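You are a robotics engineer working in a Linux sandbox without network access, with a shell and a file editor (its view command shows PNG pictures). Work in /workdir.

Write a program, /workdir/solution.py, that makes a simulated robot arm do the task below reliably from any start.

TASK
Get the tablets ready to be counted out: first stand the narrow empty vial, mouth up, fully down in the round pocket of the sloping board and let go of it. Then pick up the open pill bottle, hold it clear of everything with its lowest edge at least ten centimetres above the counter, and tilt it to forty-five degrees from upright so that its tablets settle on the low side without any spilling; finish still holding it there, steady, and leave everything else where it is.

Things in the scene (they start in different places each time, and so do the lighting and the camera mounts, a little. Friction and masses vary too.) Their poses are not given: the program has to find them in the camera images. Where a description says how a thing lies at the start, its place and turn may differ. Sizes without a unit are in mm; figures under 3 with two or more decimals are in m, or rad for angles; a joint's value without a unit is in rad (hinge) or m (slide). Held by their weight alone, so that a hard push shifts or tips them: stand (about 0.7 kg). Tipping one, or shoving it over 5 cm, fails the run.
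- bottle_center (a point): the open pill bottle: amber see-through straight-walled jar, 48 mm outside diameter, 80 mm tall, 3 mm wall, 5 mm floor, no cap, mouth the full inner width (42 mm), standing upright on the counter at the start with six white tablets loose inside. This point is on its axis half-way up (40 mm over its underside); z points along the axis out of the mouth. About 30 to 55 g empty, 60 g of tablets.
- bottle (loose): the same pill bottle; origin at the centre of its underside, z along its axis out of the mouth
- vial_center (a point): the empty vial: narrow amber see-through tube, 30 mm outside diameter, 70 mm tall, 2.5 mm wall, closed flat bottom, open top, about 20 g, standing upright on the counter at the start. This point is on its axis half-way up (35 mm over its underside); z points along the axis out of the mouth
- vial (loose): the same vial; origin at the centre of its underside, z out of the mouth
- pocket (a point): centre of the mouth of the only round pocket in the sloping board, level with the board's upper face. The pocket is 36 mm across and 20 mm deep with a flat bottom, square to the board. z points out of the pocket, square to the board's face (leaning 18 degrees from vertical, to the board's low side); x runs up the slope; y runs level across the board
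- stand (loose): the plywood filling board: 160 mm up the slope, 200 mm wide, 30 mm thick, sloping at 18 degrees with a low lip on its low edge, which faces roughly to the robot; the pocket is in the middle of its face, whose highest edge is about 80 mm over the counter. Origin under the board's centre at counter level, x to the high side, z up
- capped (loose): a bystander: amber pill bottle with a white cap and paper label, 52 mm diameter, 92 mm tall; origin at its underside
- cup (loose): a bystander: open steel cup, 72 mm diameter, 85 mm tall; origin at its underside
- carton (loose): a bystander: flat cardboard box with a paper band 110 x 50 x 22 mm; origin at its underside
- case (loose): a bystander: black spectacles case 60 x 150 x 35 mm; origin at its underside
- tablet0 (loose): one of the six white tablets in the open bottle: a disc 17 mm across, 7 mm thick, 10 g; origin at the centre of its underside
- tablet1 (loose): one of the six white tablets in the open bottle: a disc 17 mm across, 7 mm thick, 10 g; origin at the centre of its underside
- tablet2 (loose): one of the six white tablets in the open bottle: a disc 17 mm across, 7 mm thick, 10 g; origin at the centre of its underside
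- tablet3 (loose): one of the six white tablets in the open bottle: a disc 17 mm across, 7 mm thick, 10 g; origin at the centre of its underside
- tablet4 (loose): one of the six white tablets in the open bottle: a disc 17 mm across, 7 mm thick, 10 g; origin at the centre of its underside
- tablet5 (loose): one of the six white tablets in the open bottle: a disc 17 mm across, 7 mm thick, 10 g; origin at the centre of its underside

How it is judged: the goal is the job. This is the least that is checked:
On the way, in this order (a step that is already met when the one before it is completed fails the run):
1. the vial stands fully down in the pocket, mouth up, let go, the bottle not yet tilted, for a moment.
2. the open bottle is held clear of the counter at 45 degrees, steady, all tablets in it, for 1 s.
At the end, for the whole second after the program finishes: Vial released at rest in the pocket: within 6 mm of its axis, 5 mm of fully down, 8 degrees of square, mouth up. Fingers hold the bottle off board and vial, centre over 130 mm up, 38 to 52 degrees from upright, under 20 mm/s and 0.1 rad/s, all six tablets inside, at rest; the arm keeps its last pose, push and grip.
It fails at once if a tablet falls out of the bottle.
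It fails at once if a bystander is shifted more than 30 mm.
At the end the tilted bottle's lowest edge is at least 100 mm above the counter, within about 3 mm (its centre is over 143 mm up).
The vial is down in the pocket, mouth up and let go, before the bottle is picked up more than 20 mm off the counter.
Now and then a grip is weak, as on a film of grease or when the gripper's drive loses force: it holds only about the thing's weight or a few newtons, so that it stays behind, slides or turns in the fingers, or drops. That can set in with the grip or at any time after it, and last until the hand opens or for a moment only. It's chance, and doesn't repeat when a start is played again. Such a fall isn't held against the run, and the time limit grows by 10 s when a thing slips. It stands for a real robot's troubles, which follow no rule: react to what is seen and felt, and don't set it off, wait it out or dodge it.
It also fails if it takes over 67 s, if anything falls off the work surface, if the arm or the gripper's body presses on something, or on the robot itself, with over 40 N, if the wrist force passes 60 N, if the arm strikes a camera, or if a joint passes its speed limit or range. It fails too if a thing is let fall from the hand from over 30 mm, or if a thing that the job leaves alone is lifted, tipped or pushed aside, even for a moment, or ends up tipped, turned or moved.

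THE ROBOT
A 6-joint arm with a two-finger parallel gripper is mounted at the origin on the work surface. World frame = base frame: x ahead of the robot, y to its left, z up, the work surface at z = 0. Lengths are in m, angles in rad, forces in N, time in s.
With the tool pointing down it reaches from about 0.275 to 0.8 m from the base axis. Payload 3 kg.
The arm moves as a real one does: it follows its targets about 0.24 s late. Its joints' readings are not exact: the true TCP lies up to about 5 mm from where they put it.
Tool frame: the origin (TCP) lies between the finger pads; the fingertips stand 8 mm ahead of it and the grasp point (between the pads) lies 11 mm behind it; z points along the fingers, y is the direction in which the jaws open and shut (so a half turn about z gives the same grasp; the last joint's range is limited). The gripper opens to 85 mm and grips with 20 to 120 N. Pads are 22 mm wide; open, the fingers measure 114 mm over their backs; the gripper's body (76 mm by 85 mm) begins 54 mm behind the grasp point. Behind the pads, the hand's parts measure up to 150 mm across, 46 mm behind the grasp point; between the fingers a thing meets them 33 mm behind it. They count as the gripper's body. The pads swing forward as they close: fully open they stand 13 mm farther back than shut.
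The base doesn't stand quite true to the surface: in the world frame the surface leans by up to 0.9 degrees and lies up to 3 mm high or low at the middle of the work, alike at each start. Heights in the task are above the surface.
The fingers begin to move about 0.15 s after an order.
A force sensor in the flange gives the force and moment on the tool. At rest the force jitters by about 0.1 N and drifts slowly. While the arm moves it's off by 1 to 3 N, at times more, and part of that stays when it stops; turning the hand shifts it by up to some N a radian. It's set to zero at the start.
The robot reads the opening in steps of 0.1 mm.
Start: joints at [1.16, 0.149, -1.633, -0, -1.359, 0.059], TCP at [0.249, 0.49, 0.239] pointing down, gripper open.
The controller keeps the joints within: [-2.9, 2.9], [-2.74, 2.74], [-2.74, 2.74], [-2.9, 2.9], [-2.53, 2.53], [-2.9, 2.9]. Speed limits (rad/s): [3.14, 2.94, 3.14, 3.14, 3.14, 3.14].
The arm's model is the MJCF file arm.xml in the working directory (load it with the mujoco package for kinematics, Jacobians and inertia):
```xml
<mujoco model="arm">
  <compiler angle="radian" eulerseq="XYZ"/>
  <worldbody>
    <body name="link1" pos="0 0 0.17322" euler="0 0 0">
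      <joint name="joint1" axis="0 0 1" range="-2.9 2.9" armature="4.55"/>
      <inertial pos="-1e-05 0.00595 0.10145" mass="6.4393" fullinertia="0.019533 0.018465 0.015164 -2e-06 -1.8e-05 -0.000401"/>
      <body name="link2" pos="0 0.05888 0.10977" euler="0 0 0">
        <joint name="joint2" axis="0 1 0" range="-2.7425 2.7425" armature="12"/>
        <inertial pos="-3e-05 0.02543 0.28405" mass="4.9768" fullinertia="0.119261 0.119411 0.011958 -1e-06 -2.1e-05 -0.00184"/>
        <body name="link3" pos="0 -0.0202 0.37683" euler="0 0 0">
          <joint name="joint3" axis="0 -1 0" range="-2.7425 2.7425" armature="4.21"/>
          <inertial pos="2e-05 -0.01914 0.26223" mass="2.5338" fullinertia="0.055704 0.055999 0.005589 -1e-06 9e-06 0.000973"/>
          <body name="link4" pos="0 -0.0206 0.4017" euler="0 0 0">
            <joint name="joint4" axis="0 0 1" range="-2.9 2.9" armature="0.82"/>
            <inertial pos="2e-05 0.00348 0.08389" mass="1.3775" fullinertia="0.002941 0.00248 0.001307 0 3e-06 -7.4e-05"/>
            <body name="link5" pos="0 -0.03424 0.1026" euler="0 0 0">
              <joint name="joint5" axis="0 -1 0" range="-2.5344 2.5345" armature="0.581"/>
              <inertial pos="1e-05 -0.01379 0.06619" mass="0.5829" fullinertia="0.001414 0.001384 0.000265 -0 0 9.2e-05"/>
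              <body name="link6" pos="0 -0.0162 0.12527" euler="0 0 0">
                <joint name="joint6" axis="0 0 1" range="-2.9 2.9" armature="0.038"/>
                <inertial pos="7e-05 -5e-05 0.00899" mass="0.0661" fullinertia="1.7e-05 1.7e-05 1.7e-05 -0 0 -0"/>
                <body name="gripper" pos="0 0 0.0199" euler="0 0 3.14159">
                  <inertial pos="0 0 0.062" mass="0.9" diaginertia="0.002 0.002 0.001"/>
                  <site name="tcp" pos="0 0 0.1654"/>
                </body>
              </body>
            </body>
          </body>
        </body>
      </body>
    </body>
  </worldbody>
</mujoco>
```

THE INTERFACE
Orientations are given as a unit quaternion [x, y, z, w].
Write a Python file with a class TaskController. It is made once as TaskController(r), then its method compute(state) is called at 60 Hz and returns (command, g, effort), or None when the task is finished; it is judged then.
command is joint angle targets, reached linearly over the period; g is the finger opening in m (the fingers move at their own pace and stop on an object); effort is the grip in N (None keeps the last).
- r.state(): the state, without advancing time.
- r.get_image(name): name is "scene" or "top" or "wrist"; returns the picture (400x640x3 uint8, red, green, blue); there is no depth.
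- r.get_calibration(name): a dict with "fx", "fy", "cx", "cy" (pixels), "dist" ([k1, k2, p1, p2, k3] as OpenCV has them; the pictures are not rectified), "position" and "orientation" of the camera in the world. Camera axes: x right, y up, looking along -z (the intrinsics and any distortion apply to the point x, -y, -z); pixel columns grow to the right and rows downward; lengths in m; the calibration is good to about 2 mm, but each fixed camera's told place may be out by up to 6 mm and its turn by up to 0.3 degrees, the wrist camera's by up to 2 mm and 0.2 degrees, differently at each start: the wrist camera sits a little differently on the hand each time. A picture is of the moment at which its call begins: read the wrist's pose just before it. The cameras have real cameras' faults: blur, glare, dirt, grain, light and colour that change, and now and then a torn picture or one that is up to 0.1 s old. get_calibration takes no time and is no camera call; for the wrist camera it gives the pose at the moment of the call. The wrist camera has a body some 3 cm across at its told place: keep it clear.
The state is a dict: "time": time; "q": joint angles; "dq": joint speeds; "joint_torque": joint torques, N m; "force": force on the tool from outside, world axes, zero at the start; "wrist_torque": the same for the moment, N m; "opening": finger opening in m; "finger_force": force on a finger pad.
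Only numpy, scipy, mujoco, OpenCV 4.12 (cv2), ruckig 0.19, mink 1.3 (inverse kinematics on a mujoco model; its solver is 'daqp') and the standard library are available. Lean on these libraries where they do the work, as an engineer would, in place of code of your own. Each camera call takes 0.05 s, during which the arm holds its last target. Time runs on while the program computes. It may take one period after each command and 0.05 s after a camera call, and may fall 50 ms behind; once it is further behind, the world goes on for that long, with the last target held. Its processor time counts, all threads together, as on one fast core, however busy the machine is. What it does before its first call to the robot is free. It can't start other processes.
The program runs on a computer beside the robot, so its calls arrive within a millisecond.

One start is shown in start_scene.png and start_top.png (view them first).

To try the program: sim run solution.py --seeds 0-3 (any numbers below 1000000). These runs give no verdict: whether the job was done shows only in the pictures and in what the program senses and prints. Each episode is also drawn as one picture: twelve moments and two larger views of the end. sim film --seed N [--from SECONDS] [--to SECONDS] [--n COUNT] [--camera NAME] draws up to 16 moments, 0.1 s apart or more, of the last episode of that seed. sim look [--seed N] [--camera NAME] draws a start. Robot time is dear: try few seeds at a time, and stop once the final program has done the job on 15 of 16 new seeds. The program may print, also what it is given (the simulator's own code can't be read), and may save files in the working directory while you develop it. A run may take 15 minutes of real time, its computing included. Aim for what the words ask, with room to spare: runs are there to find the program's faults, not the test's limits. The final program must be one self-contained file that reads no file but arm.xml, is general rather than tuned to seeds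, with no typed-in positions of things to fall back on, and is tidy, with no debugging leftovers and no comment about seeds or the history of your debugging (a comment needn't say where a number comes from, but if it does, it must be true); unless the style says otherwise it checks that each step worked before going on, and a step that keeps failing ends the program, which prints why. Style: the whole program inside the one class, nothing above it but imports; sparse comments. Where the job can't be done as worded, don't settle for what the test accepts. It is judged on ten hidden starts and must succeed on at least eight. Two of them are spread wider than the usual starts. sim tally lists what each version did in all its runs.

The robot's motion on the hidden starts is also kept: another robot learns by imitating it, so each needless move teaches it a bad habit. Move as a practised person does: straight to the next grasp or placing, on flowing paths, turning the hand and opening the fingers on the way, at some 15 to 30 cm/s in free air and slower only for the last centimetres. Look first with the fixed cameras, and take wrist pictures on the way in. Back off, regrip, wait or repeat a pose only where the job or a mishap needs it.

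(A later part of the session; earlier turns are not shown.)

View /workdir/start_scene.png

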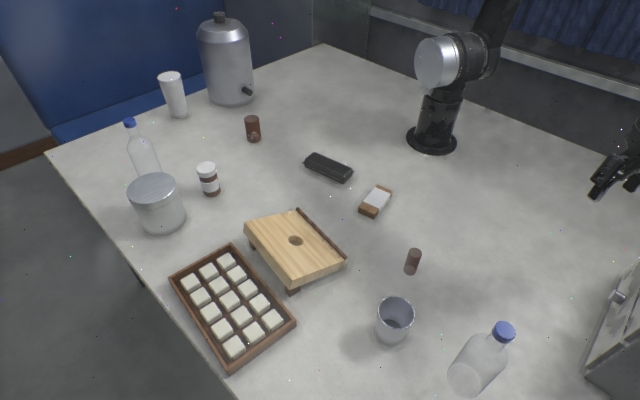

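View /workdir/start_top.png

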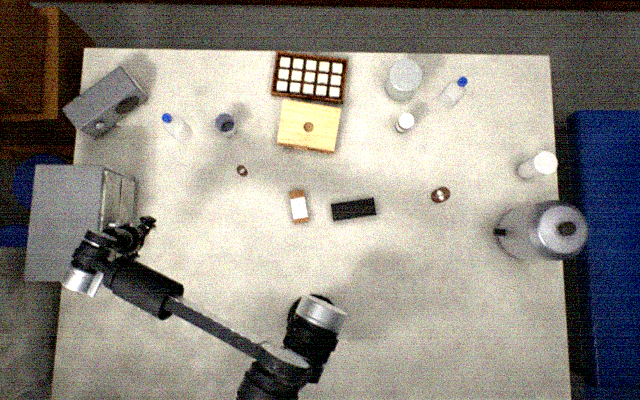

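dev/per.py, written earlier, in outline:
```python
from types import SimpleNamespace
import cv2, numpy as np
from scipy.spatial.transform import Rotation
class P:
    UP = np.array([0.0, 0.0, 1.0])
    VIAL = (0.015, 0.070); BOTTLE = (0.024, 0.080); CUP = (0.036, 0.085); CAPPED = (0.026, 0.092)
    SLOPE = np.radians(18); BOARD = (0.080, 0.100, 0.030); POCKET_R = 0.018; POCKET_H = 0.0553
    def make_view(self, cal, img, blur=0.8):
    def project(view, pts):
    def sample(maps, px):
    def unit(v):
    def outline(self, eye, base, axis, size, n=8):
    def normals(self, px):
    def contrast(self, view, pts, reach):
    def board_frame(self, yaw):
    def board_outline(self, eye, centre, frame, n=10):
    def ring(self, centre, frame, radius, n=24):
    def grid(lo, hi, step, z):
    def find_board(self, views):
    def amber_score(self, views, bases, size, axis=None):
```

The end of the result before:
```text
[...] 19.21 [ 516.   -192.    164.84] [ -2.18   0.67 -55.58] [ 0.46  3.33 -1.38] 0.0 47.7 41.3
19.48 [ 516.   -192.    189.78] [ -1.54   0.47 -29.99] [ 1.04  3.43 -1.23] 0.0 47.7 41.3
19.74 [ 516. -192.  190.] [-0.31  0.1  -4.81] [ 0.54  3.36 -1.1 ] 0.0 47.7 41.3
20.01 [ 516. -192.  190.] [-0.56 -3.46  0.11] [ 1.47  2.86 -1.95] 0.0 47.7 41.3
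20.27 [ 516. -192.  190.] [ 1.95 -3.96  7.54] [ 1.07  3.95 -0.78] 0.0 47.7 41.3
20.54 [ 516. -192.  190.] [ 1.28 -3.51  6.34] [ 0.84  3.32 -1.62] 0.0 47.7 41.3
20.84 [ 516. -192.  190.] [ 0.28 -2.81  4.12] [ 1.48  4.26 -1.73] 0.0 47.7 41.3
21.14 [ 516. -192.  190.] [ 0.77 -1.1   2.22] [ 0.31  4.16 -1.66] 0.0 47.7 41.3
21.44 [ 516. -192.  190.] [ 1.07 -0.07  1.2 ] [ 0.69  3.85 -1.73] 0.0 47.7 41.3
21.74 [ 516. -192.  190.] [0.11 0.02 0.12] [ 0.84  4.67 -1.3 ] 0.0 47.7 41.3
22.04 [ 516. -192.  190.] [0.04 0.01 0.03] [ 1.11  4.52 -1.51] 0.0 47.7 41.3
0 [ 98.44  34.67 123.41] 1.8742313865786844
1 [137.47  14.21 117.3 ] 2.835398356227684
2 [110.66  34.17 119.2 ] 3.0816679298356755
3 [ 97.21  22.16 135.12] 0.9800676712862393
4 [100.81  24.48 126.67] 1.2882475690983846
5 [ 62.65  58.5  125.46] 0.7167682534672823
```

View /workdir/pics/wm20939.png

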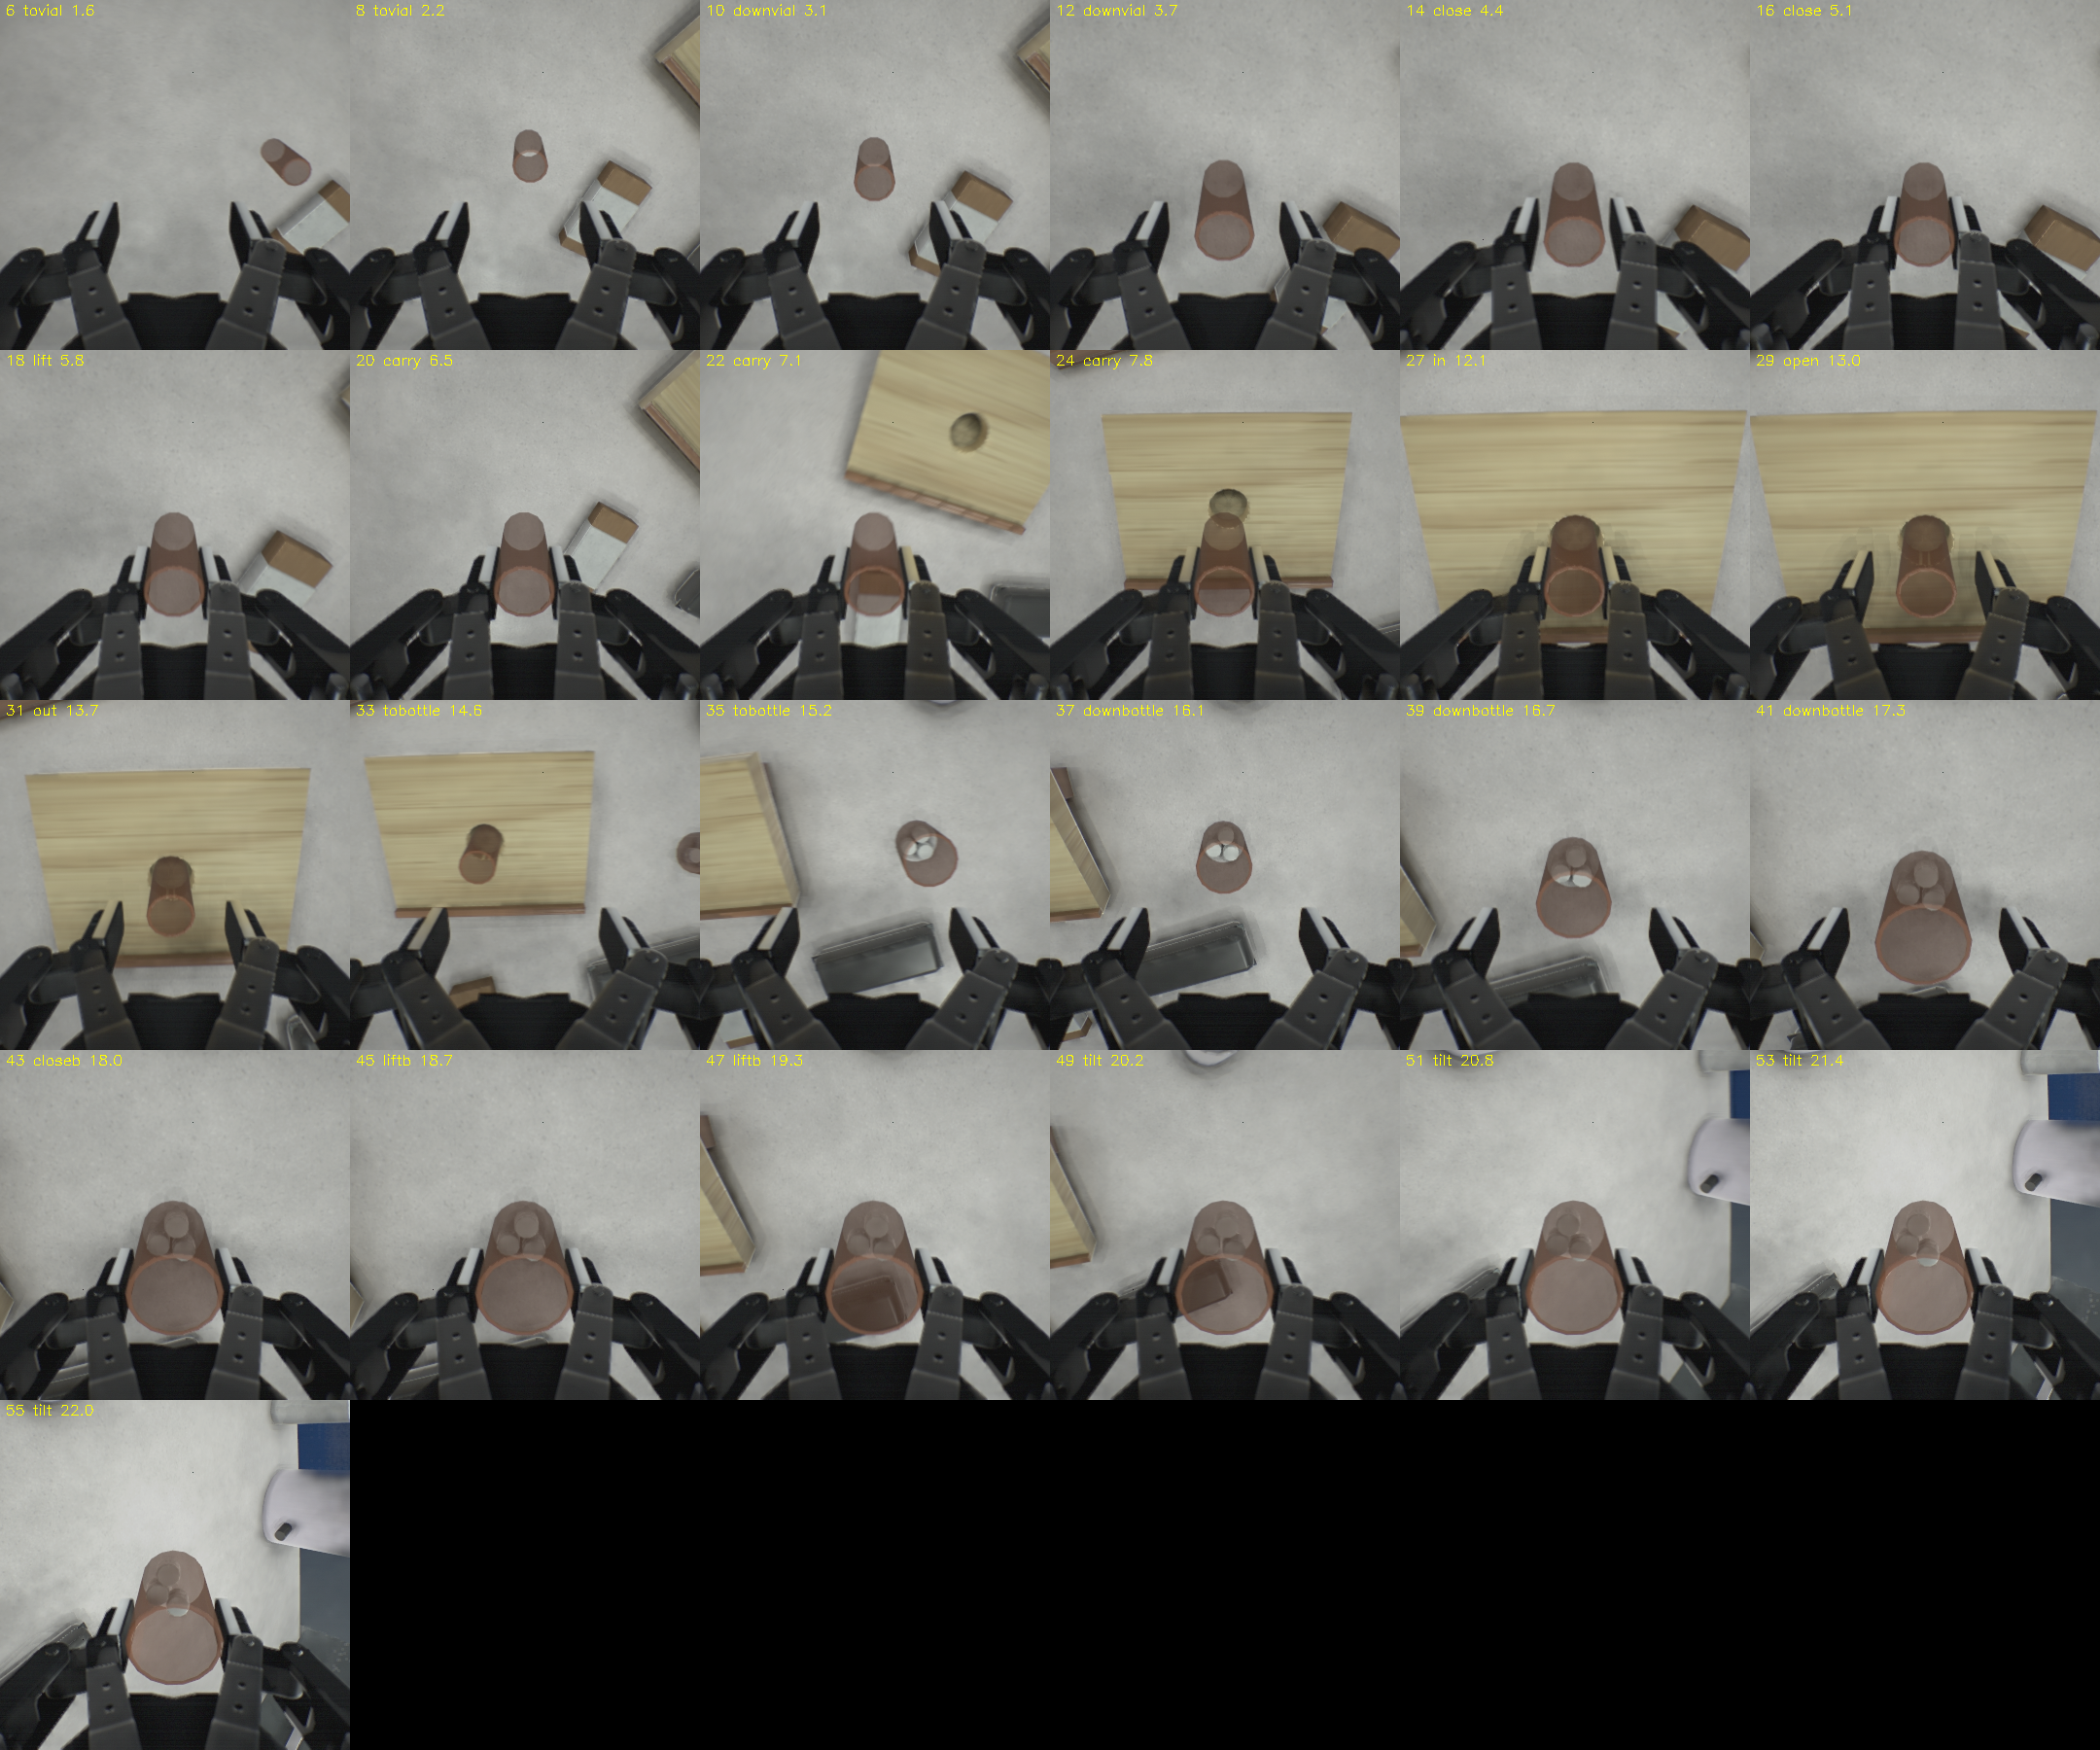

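```bash
cd /workdir; cat >> dev/per.py <<'E'

    def find_edges(self, view, px, n, tone, reach):
        steps = np.arange(-reach - 1, reach + 1.1, 0.5)
        line = px[:, None] + steps[:, None] * n[:, None]
        if tone is None:
            rgb = self.sample(view.rgb, line)
            slope = np.linalg.norm(rgb[:, :-2] - rgb[:, 2:], axis=-1) / (rgb.mean((1, 2))[:, None] + 12) / 1.7
        else:
            level = self.sample(view.maps, line) @ tone
            slope = level[:, :-2] - level[:, 2:]
        at = steps[1:-1]
        peak = (slope[:, 1:-1] >= slope[:, :-2]) & (slope[:, 1:-1] > slope[:, 2:])
        rank = slope[:, 1:-1] * peak * (1 - 0.5 * (at[1:-1] / reach) ** 2)
        k, row = rank.argmax(1) + 1, np.arange(len(px))
        a, b, c = slope[row, k - 1], slope[row, k], slope[row, k + 1]
        shift = at[k] + 0.25 * np.clip((a - c) / np.minimum(a - 2 * b + c, -1e-6), -1, 1)
        inside = (np.abs(px - [320, 200]) < [316, 196]).all(1)
        return shift, np.clip((rank.max(1) - 0.01) / 0.03, 0, 1) * inside

    def fit(self, view, shape, tones, start, sigma, reaches=(8, 4, 2)):
        p, sigma = np.array(start, float), np.array(sigma)
        for reach in reaches:
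            parts = [self.project(view, c) for c in shape(p)]
            ns = [self.normals(px) for px in parts]
            found = [self.find_edges(view, px, n, t if reach > 2 or self.MODE else None, reach) for px, n, t in zip(parts, ns, tones)]
            shift, trust = (np.concatenate(x) for x in zip(*found))
            px, n = np.vstack(parts), np.vstack(ns)
            J = np.stack([((self.project(view, np.vstack(shape(p + 1e-4 * e))) - px) * n).sum(1) / 1e-4 for e in np.eye(len(p))], 1)
            step = np.zeros(len(p))
            for scale in (reach, reach / 2, reach / 3, reach / 3):
                w = trust / (1 + ((shift - J @ step) / scale) ** 2) ** 2
                H = J.T @ (J * w[:, None]) + np.diag(sigma ** -2)
                step = np.linalg.solve(H, J.T @ (w * shift) + (start - p) / sigma ** 2)
            p += step
        good = (trust > 0.3) & (np.abs(shift - J @ step) < 1.2)
        self.dbg=(px+n*(J@step)[:,None],good)
        return p, good, H

    def face(self,centre,frame):
        a,b,_=self.BOARD
        s=np.linspace(-.95,.95,16); o=np.ones(16)
        xy=np.vstack([np.c_[a*s,-b*o],np.c_[a*o,b*s],np.c_[-a*s,b*o]])
        return centre+xy@frame[:,:2].T
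E
cat > dev/t2.py <<'E'
import pickle,time,sys,mujoco; sys.path.insert(0,'dev')
from per import *
np.set_printoptions(precision=1,suppress=True,linewidth=200)
p=P()
M=mujoco.MjModel.from_xml_path('arm.xml');D=mujoco.MjData(M)
def fk(q):
    D.qpos[:]=q;mujoco.mj_kinematics(M,D);return D.site_xpos[0].copy(),D.site_xmat[0].reshape(3,3).copy()
for tag in (2319,20939):
  log,fr=pickle.load(open('data/proto_%s.pkl'%tag,'rb'))
  _,pk,by,pos,_=fr[2]; ims=[]
  for i,f in enumerate(fr):
    if f[0]!='wrist':continue
    v=p.make_view(f[3],f[4]); v.rgb=cv2.GaussianBlur(f[4].astype(np.float32),(0,0),.8); t,R=fk(f[2]['q']); o=''
    for p.MODE in (1,0):
        if f[1] in('downvial','close','downbottle','closeb'):
            b=f[1] in('downbottle','closeb'); size=p.BOTTLE if b else p.VIAL
            x,g,H=p.fit(v,lambda x:[p.outline(v.pos,x,p.UP,size,14)],[np.array([1,1.])],pos[b],[.01,.01,.01])
            o+=' %s %.2f %s'%(x*1e3,g.mean(),R.T@(x-t)*1e3)
        if f[1] in('lift','carry','liftb','tilt'):
            b=f[1] in('liftb','tilt'); size=p.BOTTLE if b else p.VIAL
            x,g,H=p.fit(v,lambda x:[p.outline(v.pos,t+R@x[:3],R@np.array([np.sin(x[3]),0,-np.cos(x[3])]),size,14)],[np.array([1,1.])],[0,0,.045,0],[.01,.01,.01,.01])
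            o+=' hand %s %.2f'%(x*1e3,g.mean())
        if f[1] in('carry','in','open','out') and np.linalg.norm(t-pk)<.2:
            def sh(x):
                F=p.board_frame(x[3])@Rotation.from_rotvec([x[4],x[5],0]).as_matrix(); return [p.face(x[:3],F),p.ring(x[:3],F,.018)]
            x,g,H=p.fit(v,sh,[np.array([0,1.]),np.array([1.,0])],[*pk,by,0,0],[.01,.01,.01,.1,.02,.02],(16,8,4,2))
            o+=' board %s %.2f %.2f'%(x*1e3,g[:48].mean(),g[48:].mean())
    if o:
        print(i,f[1],o)
        if i%4==0:
            im=cv2.resize(f[4][50:400,130:510],None,fx=1.3,fy=1.3)
            for q,k in zip(*p.dbg): cv2.circle(im,tuple(np.int32(((q-[130,50]+.5)*1.3-.5)*16)),16,(0,255,0) if k else (255,0,0),-1,16,4)
            ims.append(im)
  while len(ims)%4: ims.append(ims[0]*0)
  cv2.imwrite('pics/f%s.png'%tag,np.vstack([np.hstack(ims[i:i+4]) for i in range(0,len(ims),4)])[...,::-1])
E
python dev/t2.py
```

View /workdir/pics/f20939.png

```text
8 downvial  [366.4 389.9  -4.5] 1.00 [ -8.7   0.3 143. ] [367.3 390.7  -1.7] 1.00 [ -7.5   0.4 140.3]
9 downvial  [366.5 389.9  -3.8] 1.00 [ -8.4   0.3 116. ] [367.4 390.8  -1.3] 1.00 [ -7.2   0.2 113.5]
10 downvial  [366.8 390.1  -2.6] 1.00 [-8.1  0.3 79.8] [367.6 390.8  -0.8] 1.00 [-7.1  0.3 77.9]
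11 downvial  [367.3 390.4  -1.2] 1.00 [-7.   0.4 48.1] [367.8 391.   -0.1] 1.00 [-6.2  0.4 47. ]
12 downvial  [367.4 390.5  -0.9] 1.00 [-7.4  0.4 43.6] [367.9 391.    0.1] 1.00 [-6.7  0.4 42.6]
13 close  [367.2 390.3  -1.2] 1.00 [-7.5  0.4 43.3] [367.8 390.9  -0.1] 1.00 [-6.6  0.4 42.2]
14 close  [367.8 390.5  -0.8] 0.84 [-7.1  0.7 42.9] [368.4 390.9   0.3] 0.95 [-6.4  0.9 41.9]
15 close  [367.7 390.4  -1. ] 0.82 [-7.2  0.7 43.1] [368.4 390.9   0.3] 0.95 [-6.3  0.8 41.9]
16 lift  hand [-7.2  0.7 43.2 -1.1] 0.84 hand [-6.3  0.9 41.7  3.6] 0.96
17 lift  hand [-7.3  0.7 43.4 -0.5] 0.84 hand [-6.4  0.9 41.8  3.4] 0.95
18 lift  hand [-7.3  0.8 43.4 -1.1] 0.86 hand [-6.4  0.8 41.8  2.8] 0.98
19 carry  hand [-7.1  0.8 43.2 -1.1] 0.84 hand [-6.3  0.8 41.8  3. ] 0.98
20 carry  hand [-7.1  0.6 43.1  0.8] 0.82 hand [-6.7  0.9 42.4 -0.9] 0.88
21 carry  hand [-7.6  0.8 43.8 -2.3] 0.68 hand [-7.   0.8 42.9 -5. ] 0.86
22 carry  hand [-7.4  1.  43.6 -0.1] 0.82 board [585.5  91.1  56.3  51.1  -2.2   0.8] 0.90 0.21 hand [-6.6  0.9 42.3  0.6] 0.89 board [585.2  91.5  57.3  48.   -3.    2.6] 0.88 0.25
23 carry  hand [ 1.9 -0.6 36.6 -0. ] 0.39 board [588.3  82.6  50.   51.1   1.9  10.6] 0.96 0.92 hand [ 1.  -0.3 37.7  1.3] 0.43 board [588.2  83.1  50.5  51.    0.1   3.1] 0.98 1.00
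24 carry  hand [-7.1  0.8 43.3 -0.6] 0.84 board [587.8  83.2  51.1  54.5  -4.2   8.6] 0.96 1.00 hand [-6.5  0.8 42.   1.9] 0.93 board [587.6  83.3  51.2  50.7   3.9  -0.3] 1.00 1.00
25 carry  hand [ 1.7 -0.6 38.1  0.3] 0.45 board [587.8  83.4  51.4  53.8  -5.8   5.2] 0.94 0.96 hand [ 2.  -0.5 36.8  0.4] 0.52 board [587.6  83.4  51.3  51.9   3.8  -1.4] 0.98 1.00
26 carry  hand [ 1.7 -0.6 38.1  0.6] 0.45 board [587.8  83.4  51.4  53.5  -6.    5.6] 0.94 0.96 hand [ 1.5 -0.4 37.3  1.2] 0.50 board [587.6  83.4  51.4  51.8   3.3  -0.5] 0.98 1.00
28 in  board [589.6  83.6  51.5  51.8  -2.5   6.5] 0.77 0.67 board [589.5  83.7  51.6  50.2   2.    0.1] 0.90 0.62
29 open  board [589.4  83.5  51.5  50.9  -0.6   5. ] 0.77 0.75 board [589.4  83.7  51.5  50.2   2.6  -0.6] 0.88 0.67
30 open  board [589.5  83.5  51.5  52.   -0.9   7.2] 0.77 0.75 board [589.4  83.7  51.6  49.6   2.4  -0.6] 0.90 0.75
31 out  board [589.4  83.4  51.5  49.7   0.2   4.3] 0.75 0.67 board [589.4  83.5  51.5  48.6   6.5  -1.3] 0.94 0.67
32 out  board [589.4  83.6  51.6  51.2  -6.4   6.2] 0.96 0.79 board [589.1  83.7  51.4  48.9   1.9  -1.6] 0.98 0.83
41 downbottle  [ 407.9 -391.2  -16.1] 1.00 [ -5.4  -0.3 165. ] [ 408.6 -391.9  -13.5] 1.00 [ -4.5  -0.4 162.4]
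42 downbottle  [ 407.6 -391.   -16.2] 1.00 [ -8.4  -0.5 140.1] [ 408.4 -391.9  -13.6] 0.98 [ -7.2  -0.4 137.5]
43 downbottle  [ 407.9 -391.5  -14.3] 0.98 [-6.6 -0.4 99.7] [ 408.6 -392.1  -12.5] 0.98 [-5.7 -0.4 97.9]
44 downbottle  [ 408.1 -391.7  -13. ] 0.93 [-5.6 -0.4 67.2] [ 408.6 -392.1  -11.9] 0.93 [-5.  -0.4 66.1]
45 downbottle  [ 408.1 -391.7  -12.8] 0.95 [-6.  -0.4 60.6] [ 408.6 -392.2  -11.5] 0.93 [-5.3 -0.4 59.4]
46 closeb  [ 408.  -391.7  -12.9] 0.95 [-5.9 -0.3 59.9] [ 408.6 -392.2  -11.5] 0.91 [-5.1 -0.4 58.5]
47 closeb  [ 408.2 -393.   -10. ] 0.57 [-5.2  0.3 57.2] [ 409.1 -393.8   -7.2] 0.73 [-4.1  0.2 54.5]
48 closeb  [ 408.6 -393.3   -8.5] 0.57 [-4.7  0.2 55.8] [ 409.  -393.8   -7.3] 0.75 [-4.1  0.3 54.6]
49 liftb  hand [-2.7  0.  45.4 -2.4] 0.30 hand [-3.4  0.5 45.4 -0.6] 0.61
50 liftb  hand [-2.9  0.1 48.7 -0.5] 0.34 hand [-2.4  0.6 45.  -1.5] 0.48
51 liftb  hand [-2.8 -0.  48.1 -0.6] 0.36 hand [-2.9  0.4 45.6 -1.3] 0.54
52 tilt  hand [-1.2  1.  43.7 -1.7] 0.34 hand [-2.3  0.7 44.7 -0.9] 0.54
53 tilt  hand [-1.5  0.9 44.1 -1.1] 0.32 hand [-3.   0.6 45.4 -1.7] 0.62
54 tilt  hand [-2.8  0.8 44.6 -0.4] 0.32 hand [-3.1  0.7 45.1 -0.5] 0.54
55 tilt  hand [-1.4  1.2 43.6 -1.1] 0.39 hand [-1.9  1.  43.6 -1.3] 0.50
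56 tilt  hand [-1.8  1.1 44.  -2. ] 0.39 hand [-2.1  0.9 44.6 -0.4] 0.50
57 tilt  hand [-1.8  1.1 44.  -1.7] 0.39 hand [-2.3  0.9 44.4 -0.4] 0.52
58 tilt  hand [-1.7  1.2 43.9 -2.4] 0.39 hand [-2.1  1.  44.4 -0.5] 0.52
59 tilt  hand [-2.1  1.1 44.2 -1.6] 0.39 hand [-2.2  0.9 44.5 -0.3] 0.52
60 tilt  hand [-1.8  1.1 44.  -1.8] 0.38 hand [-2.2  0.9 44.5 -0.6] 0.50
9 downvial  [416.2 215.7  -9.8] 1.00 [ -0.4   0.6 147.8] [417.2 216.2  -7.1] 1.00 [  0.7   0.6 145. ]
10 downvial  [416.5 215.7  -9. ] 1.00 [  0.1   0.5 119.2] [417.5 216.3  -6.1] 1.00 [  1.2   0.5 116.4]
11 downvial  [416.8 215.8  -7.5] 1.00 [ 0.3  0.6 82.7] [417.6 216.2  -5.9] 1.00 [ 1.2  0.6 81. ]
12 downvial  [417.1 215.9  -6.4] 1.00 [ 1.3  0.6 52.6] [417.8 216.2  -5.1] 1.00 [ 2.1  0.6 51.3]
13 downvial  [417.2 215.9  -6.2] 1.00 [ 0.8  0.7 48.8] [417.9 216.3  -4.9] 1.00 [ 1.5  0.7 47.6]
14 close  [417.1 215.9  -6.3] 1.00 [ 0.9  0.6 48.4] [417.8 216.2  -5.1] 1.00 [ 1.6  0.6 47.2]
15 close  [421.7 219.1   8.6] 0.52 [ 6.3 -0.1 33.6] [422.6 219.6   9.9] 0.66 [ 7.2 -0.1 32.3]
16 close  [421.8 219.2   8.6] 0.52 [ 6.4 -0.1 33.6] [422.5 219.6   9.7] 0.66 [ 7.2 -0.2 32.5]
17 lift  hand [ 1.1  0.4 48.3 -1. ] 0.64 hand [ 1.7  0.7 47.2  1. ] 0.98
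18 lift  hand [ 1.1  0.5 48.4 -1.2] 0.64 hand [ 1.7  0.7 47.3  0.3] 0.96
19 lift  hand [ 1.2  0.5 48.2 -0.9] 0.64 hand [ 1.7  0.7 47.2  0.5] 0.98
20 carry  hand [ 1.3  0.5 48.1 -1. ] 0.64 hand [ 1.8  0.7 47.1  0.5] 0.96
21 carry  hand [ 0.8  0.5 49.  -1.8] 0.61 hand [ 1.7  0.7 47.3  0.5] 0.98
22 carry  hand [ 0.4  0.5 49.5 -2.8] 0.68 board [ 594.5   35.7   47.8 -247.9    1.2    3. ] 0.83 0.67 hand [ 1.7  0.6 47.   4.8] 0.96 board [ 594.8   35.3   48.  -246.2    3.2    1.6] 0.83 0.88
23 carry  hand [ 0.8  0.5 49.  -0.9] 0.68 board [ 594.    34.9   47.7 -246.     1.7    5.4] 0.98 0.79 hand [ 1.9  0.6 46.7  5.4] 0.96 board [ 594.5   34.8   48.1 -246.9    3.8    3.3] 1.00 0.92
24 carry  hand [ 1.2  0.5 48.2 -1. ] 0.68 board [ 594.1   33.9   46.7 -248.8    7.8    5.2] 0.88 0.96 hand [ 2.   0.6 46.5  5.1] 0.95 board [ 594.5   33.8   47.  -248.     8.2    3. ] 0.88 0.96
25 carry  hand [ 1.3  0.5 48.1 -0.5] 0.68 board [ 594.    34.8   48.  -246.6    4.     4.5] 0.98 0.92 hand [ 2.   0.6 46.5  4.3] 0.96 board [ 594.4   34.7   48.3 -248.3    2.9    3.1] 1.00 1.00
27 in  board [ 594.3   34.7   48.2 -248.4    8.2    4.6] 0.92 0.58 board [ 594.6   34.7   48.6 -247.8    6.8    3. ] 0.90 0.75
28 open  board [ 594.4   34.8   48.3 -248.4    6.1    5.5] 0.85 0.62 board [ 594.6   34.7   48.5 -247.7    6.2    2.2] 0.85 0.71
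29 open  board [ 594.4   34.7   48.2 -248.1    7.9    4.5] 0.85 0.71 board [ 594.6   34.6   48.6 -247.8    8.4    3. ] 0.90 0.75
30 out  board [ 594.4   34.7   48.2 -248.4    7.5    4.2] 0.85 0.75 board [ 594.6   34.6   48.6 -248.     8.3    2.9] 0.90 0.79
31 out  board [ 594.1   34.9   48.  -247.3    3.1    3.4] 0.94 0.75 board [ 594.3   34.8   48.4 -247.1    3.     2.9] 0.96 0.79
37 downbottle  [ 512.8 -190.6  -15.3] 1.00 [ -2.6  -0.1 163.9] [ 513.8 -191.   -12.8] 1.00 [ -1.5  -0.  161.4]
38 downbottle  [ 512.8 -190.6  -14.6] 1.00 [ -5.2  -0.  138.6] [ 513.6 -191.   -12.7] 1.00 [ -4.3  -0.  136.7]
39 downbottle  [ 513.1 -190.8  -13.5] 0.95 [ -3.7  -0.1 100.9] [ 513.8 -191.1  -12. ] 0.96 [-2.9 -0.1 99.4]
40 downbottle  [ 513.9 -191.1   -9.9] 0.77 [-2.1 -0.1 65.2] [ 514.6 -191.4   -7.8] 0.80 [-1.4 -0.1 63.1]
41 downbottle  [ 514.2 -191.3   -8.3] 0.80 [-2.1 -0.1 56.2] [ 514.6 -191.4   -8.3] 0.84 [-1.7 -0.  56.1]
42 closeb  [ 513.4 -191.   -11.6] 0.88 [-2.8 -0.1 58.7] [ 514.1 -191.2  -10.5] 0.91 [-2.1 -0.1 57.6]
43 closeb  [ 518.2 -192.1    2.4] 0.43 [ 1.7 -0.7 44.9] [ 518.4 -192.5    3.3] 0.55 [ 2.1 -0.4 44. ]
44 closeb  [ 518.5 -192.1    3.3] 0.39 [ 2.1 -0.8 44. ] [ 518.5 -192.4    3.8] 0.59 [ 2.1 -0.6 43.5]
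45 liftb  hand [ 1.9 -0.7 44.2  0.5] 0.41 hand [ 2.  -0.4 44.1  1.2] 0.55
46 liftb  hand [ 2.8 -1.1 42.6  1.9] 0.46 hand [ 2.7 -0.7 42.8  0.6] 0.50
47 liftb  hand [ 2.2 -0.9 43.9 -0.2] 0.43 hand [ 2.2 -0.6 44.2  2.4] 0.50
48 tilt  hand [ 3.6 -1.2 40.  -0.2] 0.48 hand [ 4.2 -1.3 39.7  2.4] 0.52
49 tilt  hand [ 1.9 -0.8 43.7 -1.8] 0.41 hand [ 2.1 -0.4 43.3 -2.9] 0.59
50 tilt  hand [ 1.9 -0.9 44.3 -2.1] 0.39 hand [ 1.9 -0.5 44.5 -0.9] 0.57
51 tilt  hand [-0.3  0.9 46.   0.5] 0.39 hand [-0.3  0.8 45.9 -1.1] 0.54
52 tilt  hand [-1.7  0.5 47.3 -2. ] 0.54 hand [-0.7  0.4 46.9 -0.3] 0.50
53 tilt  hand [-1.3  0.6 47.4 -1.7] 0.52 hand [-0.6  0.5 46.8 -0.6] 0.52
54 tilt  hand [-1.4  0.5 47.1 -1.4] 0.50 hand [-0.5  0.6 45.9  0.2] 0.59
55 tilt  hand [-1.6  0.5 47.4 -1.9] 0.52 hand [-0.6  0.5 46.7  0.2] 0.54
56 tilt  hand [-1.5  0.5 47.  -1.7] 0.54 hand [-0.7  0.5 46.1 -0.5] 0.55
```

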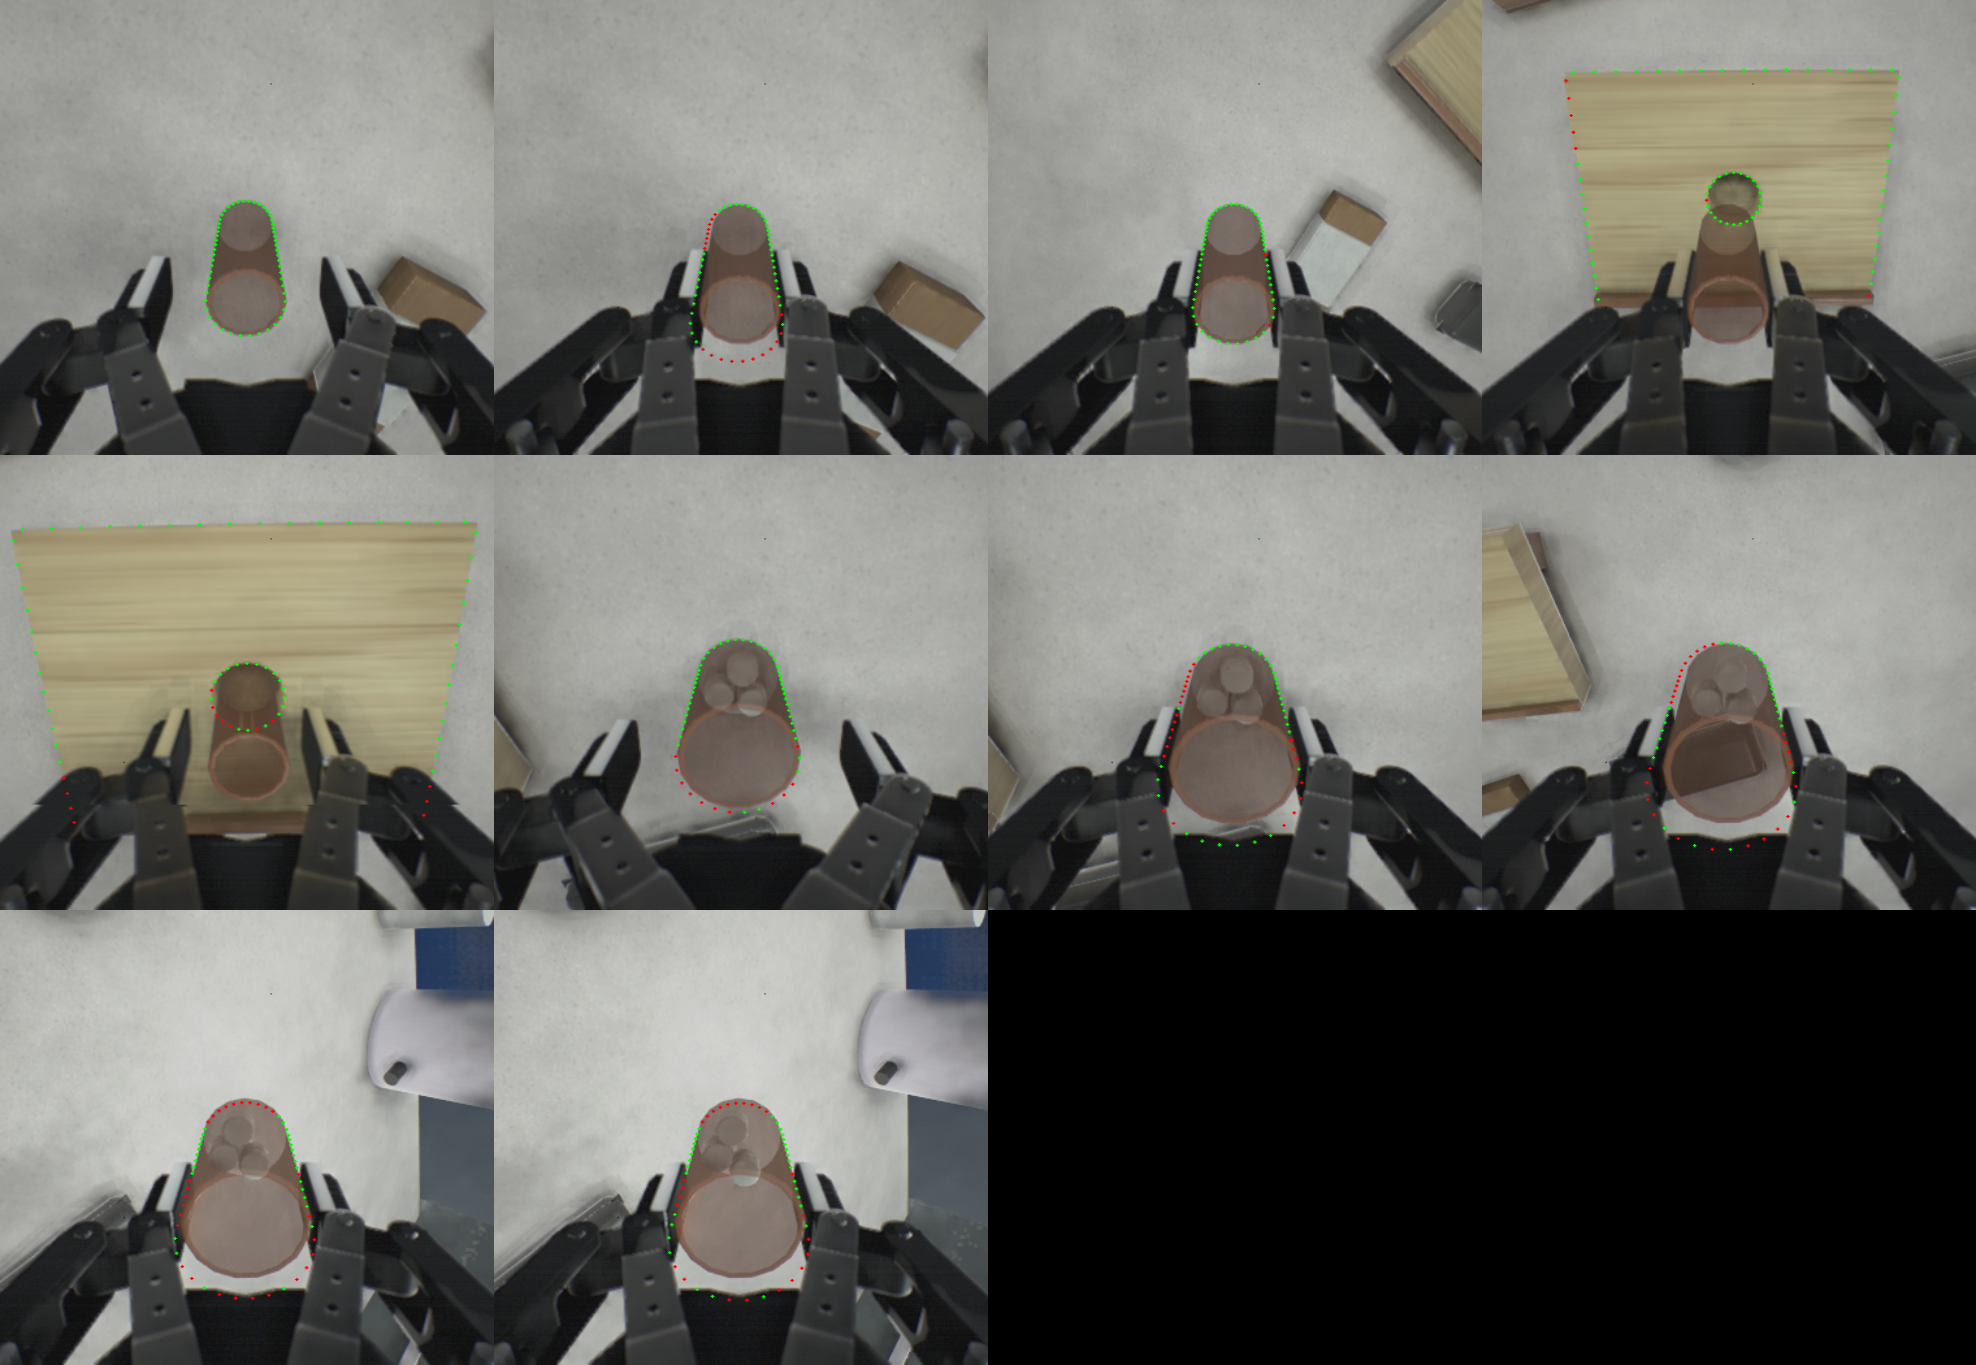

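```bash
cd /workdir; cat > dev/t3.py <<'E'
import pickle,time,sys; sys.path.insert(0,'dev')
from per import *
np.set_printoptions(precision=3,suppress=True,linewidth=200)
p=P()
for s in range(24):
    f=pickle.load(open('data/s%d.pkl'%s,'rb'))['f']
    V=[p.make_view(f[i][1],(f[i][2].astype(np.float32)+f[i+3][2])/2) for i in (1,0)]
    out=''
    for lo,hi in(((.4,.2),(.9,.7)),((.4,-.7),(.9,-.2))):
        best=(-9,)
        for z in np.arange(.12,.3,.005):
            c=p.grid(lo,hi,.005,z)
            b=cv2.blur(np.minimum(*[-p.sample(v.maps,p.project(v,c))[...,1] for v in V]),(5,5))
            if b.max()>best[0]: best=(round(float(b.max()),2),c.reshape(-1,3)[b.argmax()])
        out+=str(best)
    c=p.grid((.3,-.5),(.8,.5),.005,0).reshape(-1,3)
    for size in (p.CUP,p.CAPPED):
        sc=np.array([np.tanh(np.abs(p.contrast(v,p.outline(v.pos,c,p.UP,size,6),1.5)[...,0])/.12).mean(-1) for v in V])
        tot=sc.sum(0)
        for k in range(2):
            i=tot.argmax(); out+=' | %s %.2f'%(c[i,:2],tot[i]); tot[np.linalg.norm(c-c[i],axis=1)<.05]=-9
    print(s,out)
E
OMP_NUM_THREADS=1 python dev/t3.py
```

```text
0 (0.48, array([0.67 , 0.505, 0.225]))(0.63, array([ 0.66 , -0.495,  0.255])) | [ 0.66  -0.315] 1.67 | [ 0.39 -0.04] 1.42 | [ 0.51  -0.215] 1.82 | [ 0.66 -0.31] 1.73
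1 (0.3, array([0.66 , 0.475, 0.2  ]))(0.54, array([ 0.62 , -0.45 ,  0.295])) | [0.675 0.305] 1.31 | [ 0.795 -0.005] 1.26 | [0.67 0.3 ] 1.50 | [ 0.41  -0.325] 1.45
2 (0.34, array([0.685, 0.475, 0.225]))(0.68, array([ 0.735, -0.535,  0.185])) | [0.795 0.09 ] 1.79 | [ 0.795 -0.055] 1.72 | [0.79 0.04] 1.80 | [ 0.655 -0.27 ] 1.75
3 (0.19, array([0.66 , 0.475, 0.205]))(0.63, array([ 0.675, -0.465,  0.22 ])) | [0.79 0.07] 1.72 | [0.78 0.02] 1.65 | [ 0.78  -0.005] 1.88 | [0.79  0.045] 1.81
4 (0.48, array([0.6  , 0.475, 0.215]))(0.62, array([ 0.675, -0.475,  0.28 ])) | [ 0.67  -0.265] 1.43 | [ 0.385 -0.07 ] 1.33 | [ 0.515 -0.19 ] 1.71 | [ 0.665 -0.27 ] 1.59
5 (0.56, array([0.71, 0.47, 0.21]))(0.76, array([ 0.74 , -0.46 ,  0.265])) | [0.66 0.3 ] 1.46 | [0.795 0.01 ] 1.45 | [0.425 0.25 ] 1.77 | [0.66  0.305] 1.66
6 (0.43, array([0.71 , 0.49 , 0.205]))(0.53, array([ 0.705, -0.505,  0.205])) | [0.79 0.14] 1.72 | [0.79 0.09] 1.67 | [0.51  0.305] 1.75 | [0.795 0.09 ] 1.73
7 (0.58, array([0.665, 0.505, 0.21 ]))(0.67, array([ 0.66 , -0.5  ,  0.195])) | [ 0.715 -0.335] 1.60 | [0.795 0.095] 1.46 | [ 0.605 -0.25 ] 1.73 | [ 0.71  -0.355] 1.55
8 (0.6, array([0.705, 0.505, 0.21 ]))(0.64, array([ 0.895, -0.585,  0.165])) | [ 0.675 -0.29 ] 1.59 | [0.425 0.14 ] 1.47 | [ 0.67  -0.295] 1.66 | [0.565 0.285] 1.57
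9 (0.45, array([0.64 , 0.475, 0.22 ]))(0.61, array([ 0.62 , -0.475,  0.295])) | [ 0.795 -0.025] 1.61 | [0.795 0.115] 1.51 | [0.785 0.065] 1.80 | [ 0.77 -0.02] 1.74
10 (0.32, array([0.66, 0.51, 0.21]))(0.67, array([ 0.7  , -0.49 ,  0.245])) | [ 0.685 -0.315] 1.74 | [0.42 0.1 ] 1.41 | [ 0.505 -0.145] 1.71 | [ 0.685 -0.31 ] 1.69
11 (0.04, array([0.455, 0.695, 0.21 ]))(0.56, array([ 0.71 , -0.535,  0.215])) | [ 0.33 -0.2 ] 1.38 | [ 0.795 -0.125] 1.20 | [ 0.34  -0.195] 1.59 | [ 0.79 -0.08] 1.45
12 (0.58, array([0.665, 0.505, 0.21 ]))(0.36, array([ 0.66 , -0.44 ,  0.195])) | [ 0.66  -0.305] 1.58 | [ 0.42  -0.035] 1.36 | [ 0.66  -0.305] 1.78 | [ 0.545 -0.215] 1.73
13 (0.49, array([0.71 , 0.475, 0.225]))(0.73, array([ 0.73 , -0.465,  0.27 ])) | [ 0.705 -0.27 ] 1.61 | [0.795 0.1  ] 1.36 | [ 0.485 -0.355] 1.77 | [ 0.695 -0.265] 1.67
14 (0.64, array([0.675, 0.46 , 0.21 ]))(0.42, array([ 0.735, -0.45 ,  0.225])) | [0.675 0.295] 1.58 | [0.795 0.125] 1.40 | [0.605 0.18 ] 1.79 | [0.68 0.29] 1.67
15 (0.06, array([0.455, 0.695, 0.185]))(0.36, array([ 0.69, -0.46,  0.2 ])) | [0.795 0.08 ] 1.72 | [0.795 0.015] 1.66 | [0.795 0.03 ] 1.83 | [ 0.795 -0.065] 1.81
16 (0.42, array([0.665, 0.475, 0.2  ]))(0.24, array([ 0.665, -0.55 ,  0.185])) | [0.795 0.05 ] 1.59 | [ 0.795 -0.07 ] 1.50 | [ 0.335 -0.355] 1.59 | [ 0.795 -0.135] 1.49
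17 (0.33, array([0.66, 0.51, 0.2 ]))(0.63, array([ 0.705, -0.535,  0.235])) | [ 0.68  -0.325] 1.58 | [ 0.78  -0.045] 1.42 | [ 0.675 -0.32 ] 1.74 | [0.41  0.235] 1.54
18 (0.45, array([0.645, 0.49 , 0.205]))(0.6, array([ 0.65 , -0.49 ,  0.195])) | [ 0.775 -0.075] 1.71 | [0.795 0.015] 1.58 | [ 0.78 -0.1 ] 1.80 | [ 0.795 -0.015] 1.73
19 (0.6, array([0.68 , 0.49 , 0.215]))(0.55, array([ 0.68, -0.48,  0.27])) | [0.675 0.255] 1.63 | [ 0.795 -0.065] 1.49 | [0.58  0.335] 1.87 | [ 0.65  -0.255] 1.63
20 (0.61, array([0.68, 0.5 , 0.21]))(0.64, array([ 0.655, -0.535,  0.24 ])) | [0.79 0.18] 1.82 | [0.795 0.125] 1.72 | [0.6  0.22] 1.80 | [0.78 0.17] 1.78
21 (0.42, array([0.665, 0.54 , 0.23 ]))(0.45, array([ 0.66 , -0.45 ,  0.205])) | [0.64 0.34] 1.65 | [ 0.795 -0.135] 1.56 | [0.415 0.395] 1.68 | [ 0.795 -0.095] 1.58
22 (0.2, array([0.685, 0.495, 0.215]))(0.71, array([ 0.78 , -0.535,  0.185])) | [ 0.765 -0.07 ] 1.75 | [ 0.775 -0.02 ] 1.73 | [ 0.77  -0.095] 1.78 | [ 0.79  -0.005] 1.76
23 (0.58, array([0.625, 0.53 , 0.21 ]))(0.45, array([ 0.685, -0.53 ,  0.19 ])) | [0.795 0.03 ] 1.76 | [ 0.795 -0.025] 1.69 | [0.785 0.03 ] 1.79 | [ 0.785 -0.025] 1.73
```

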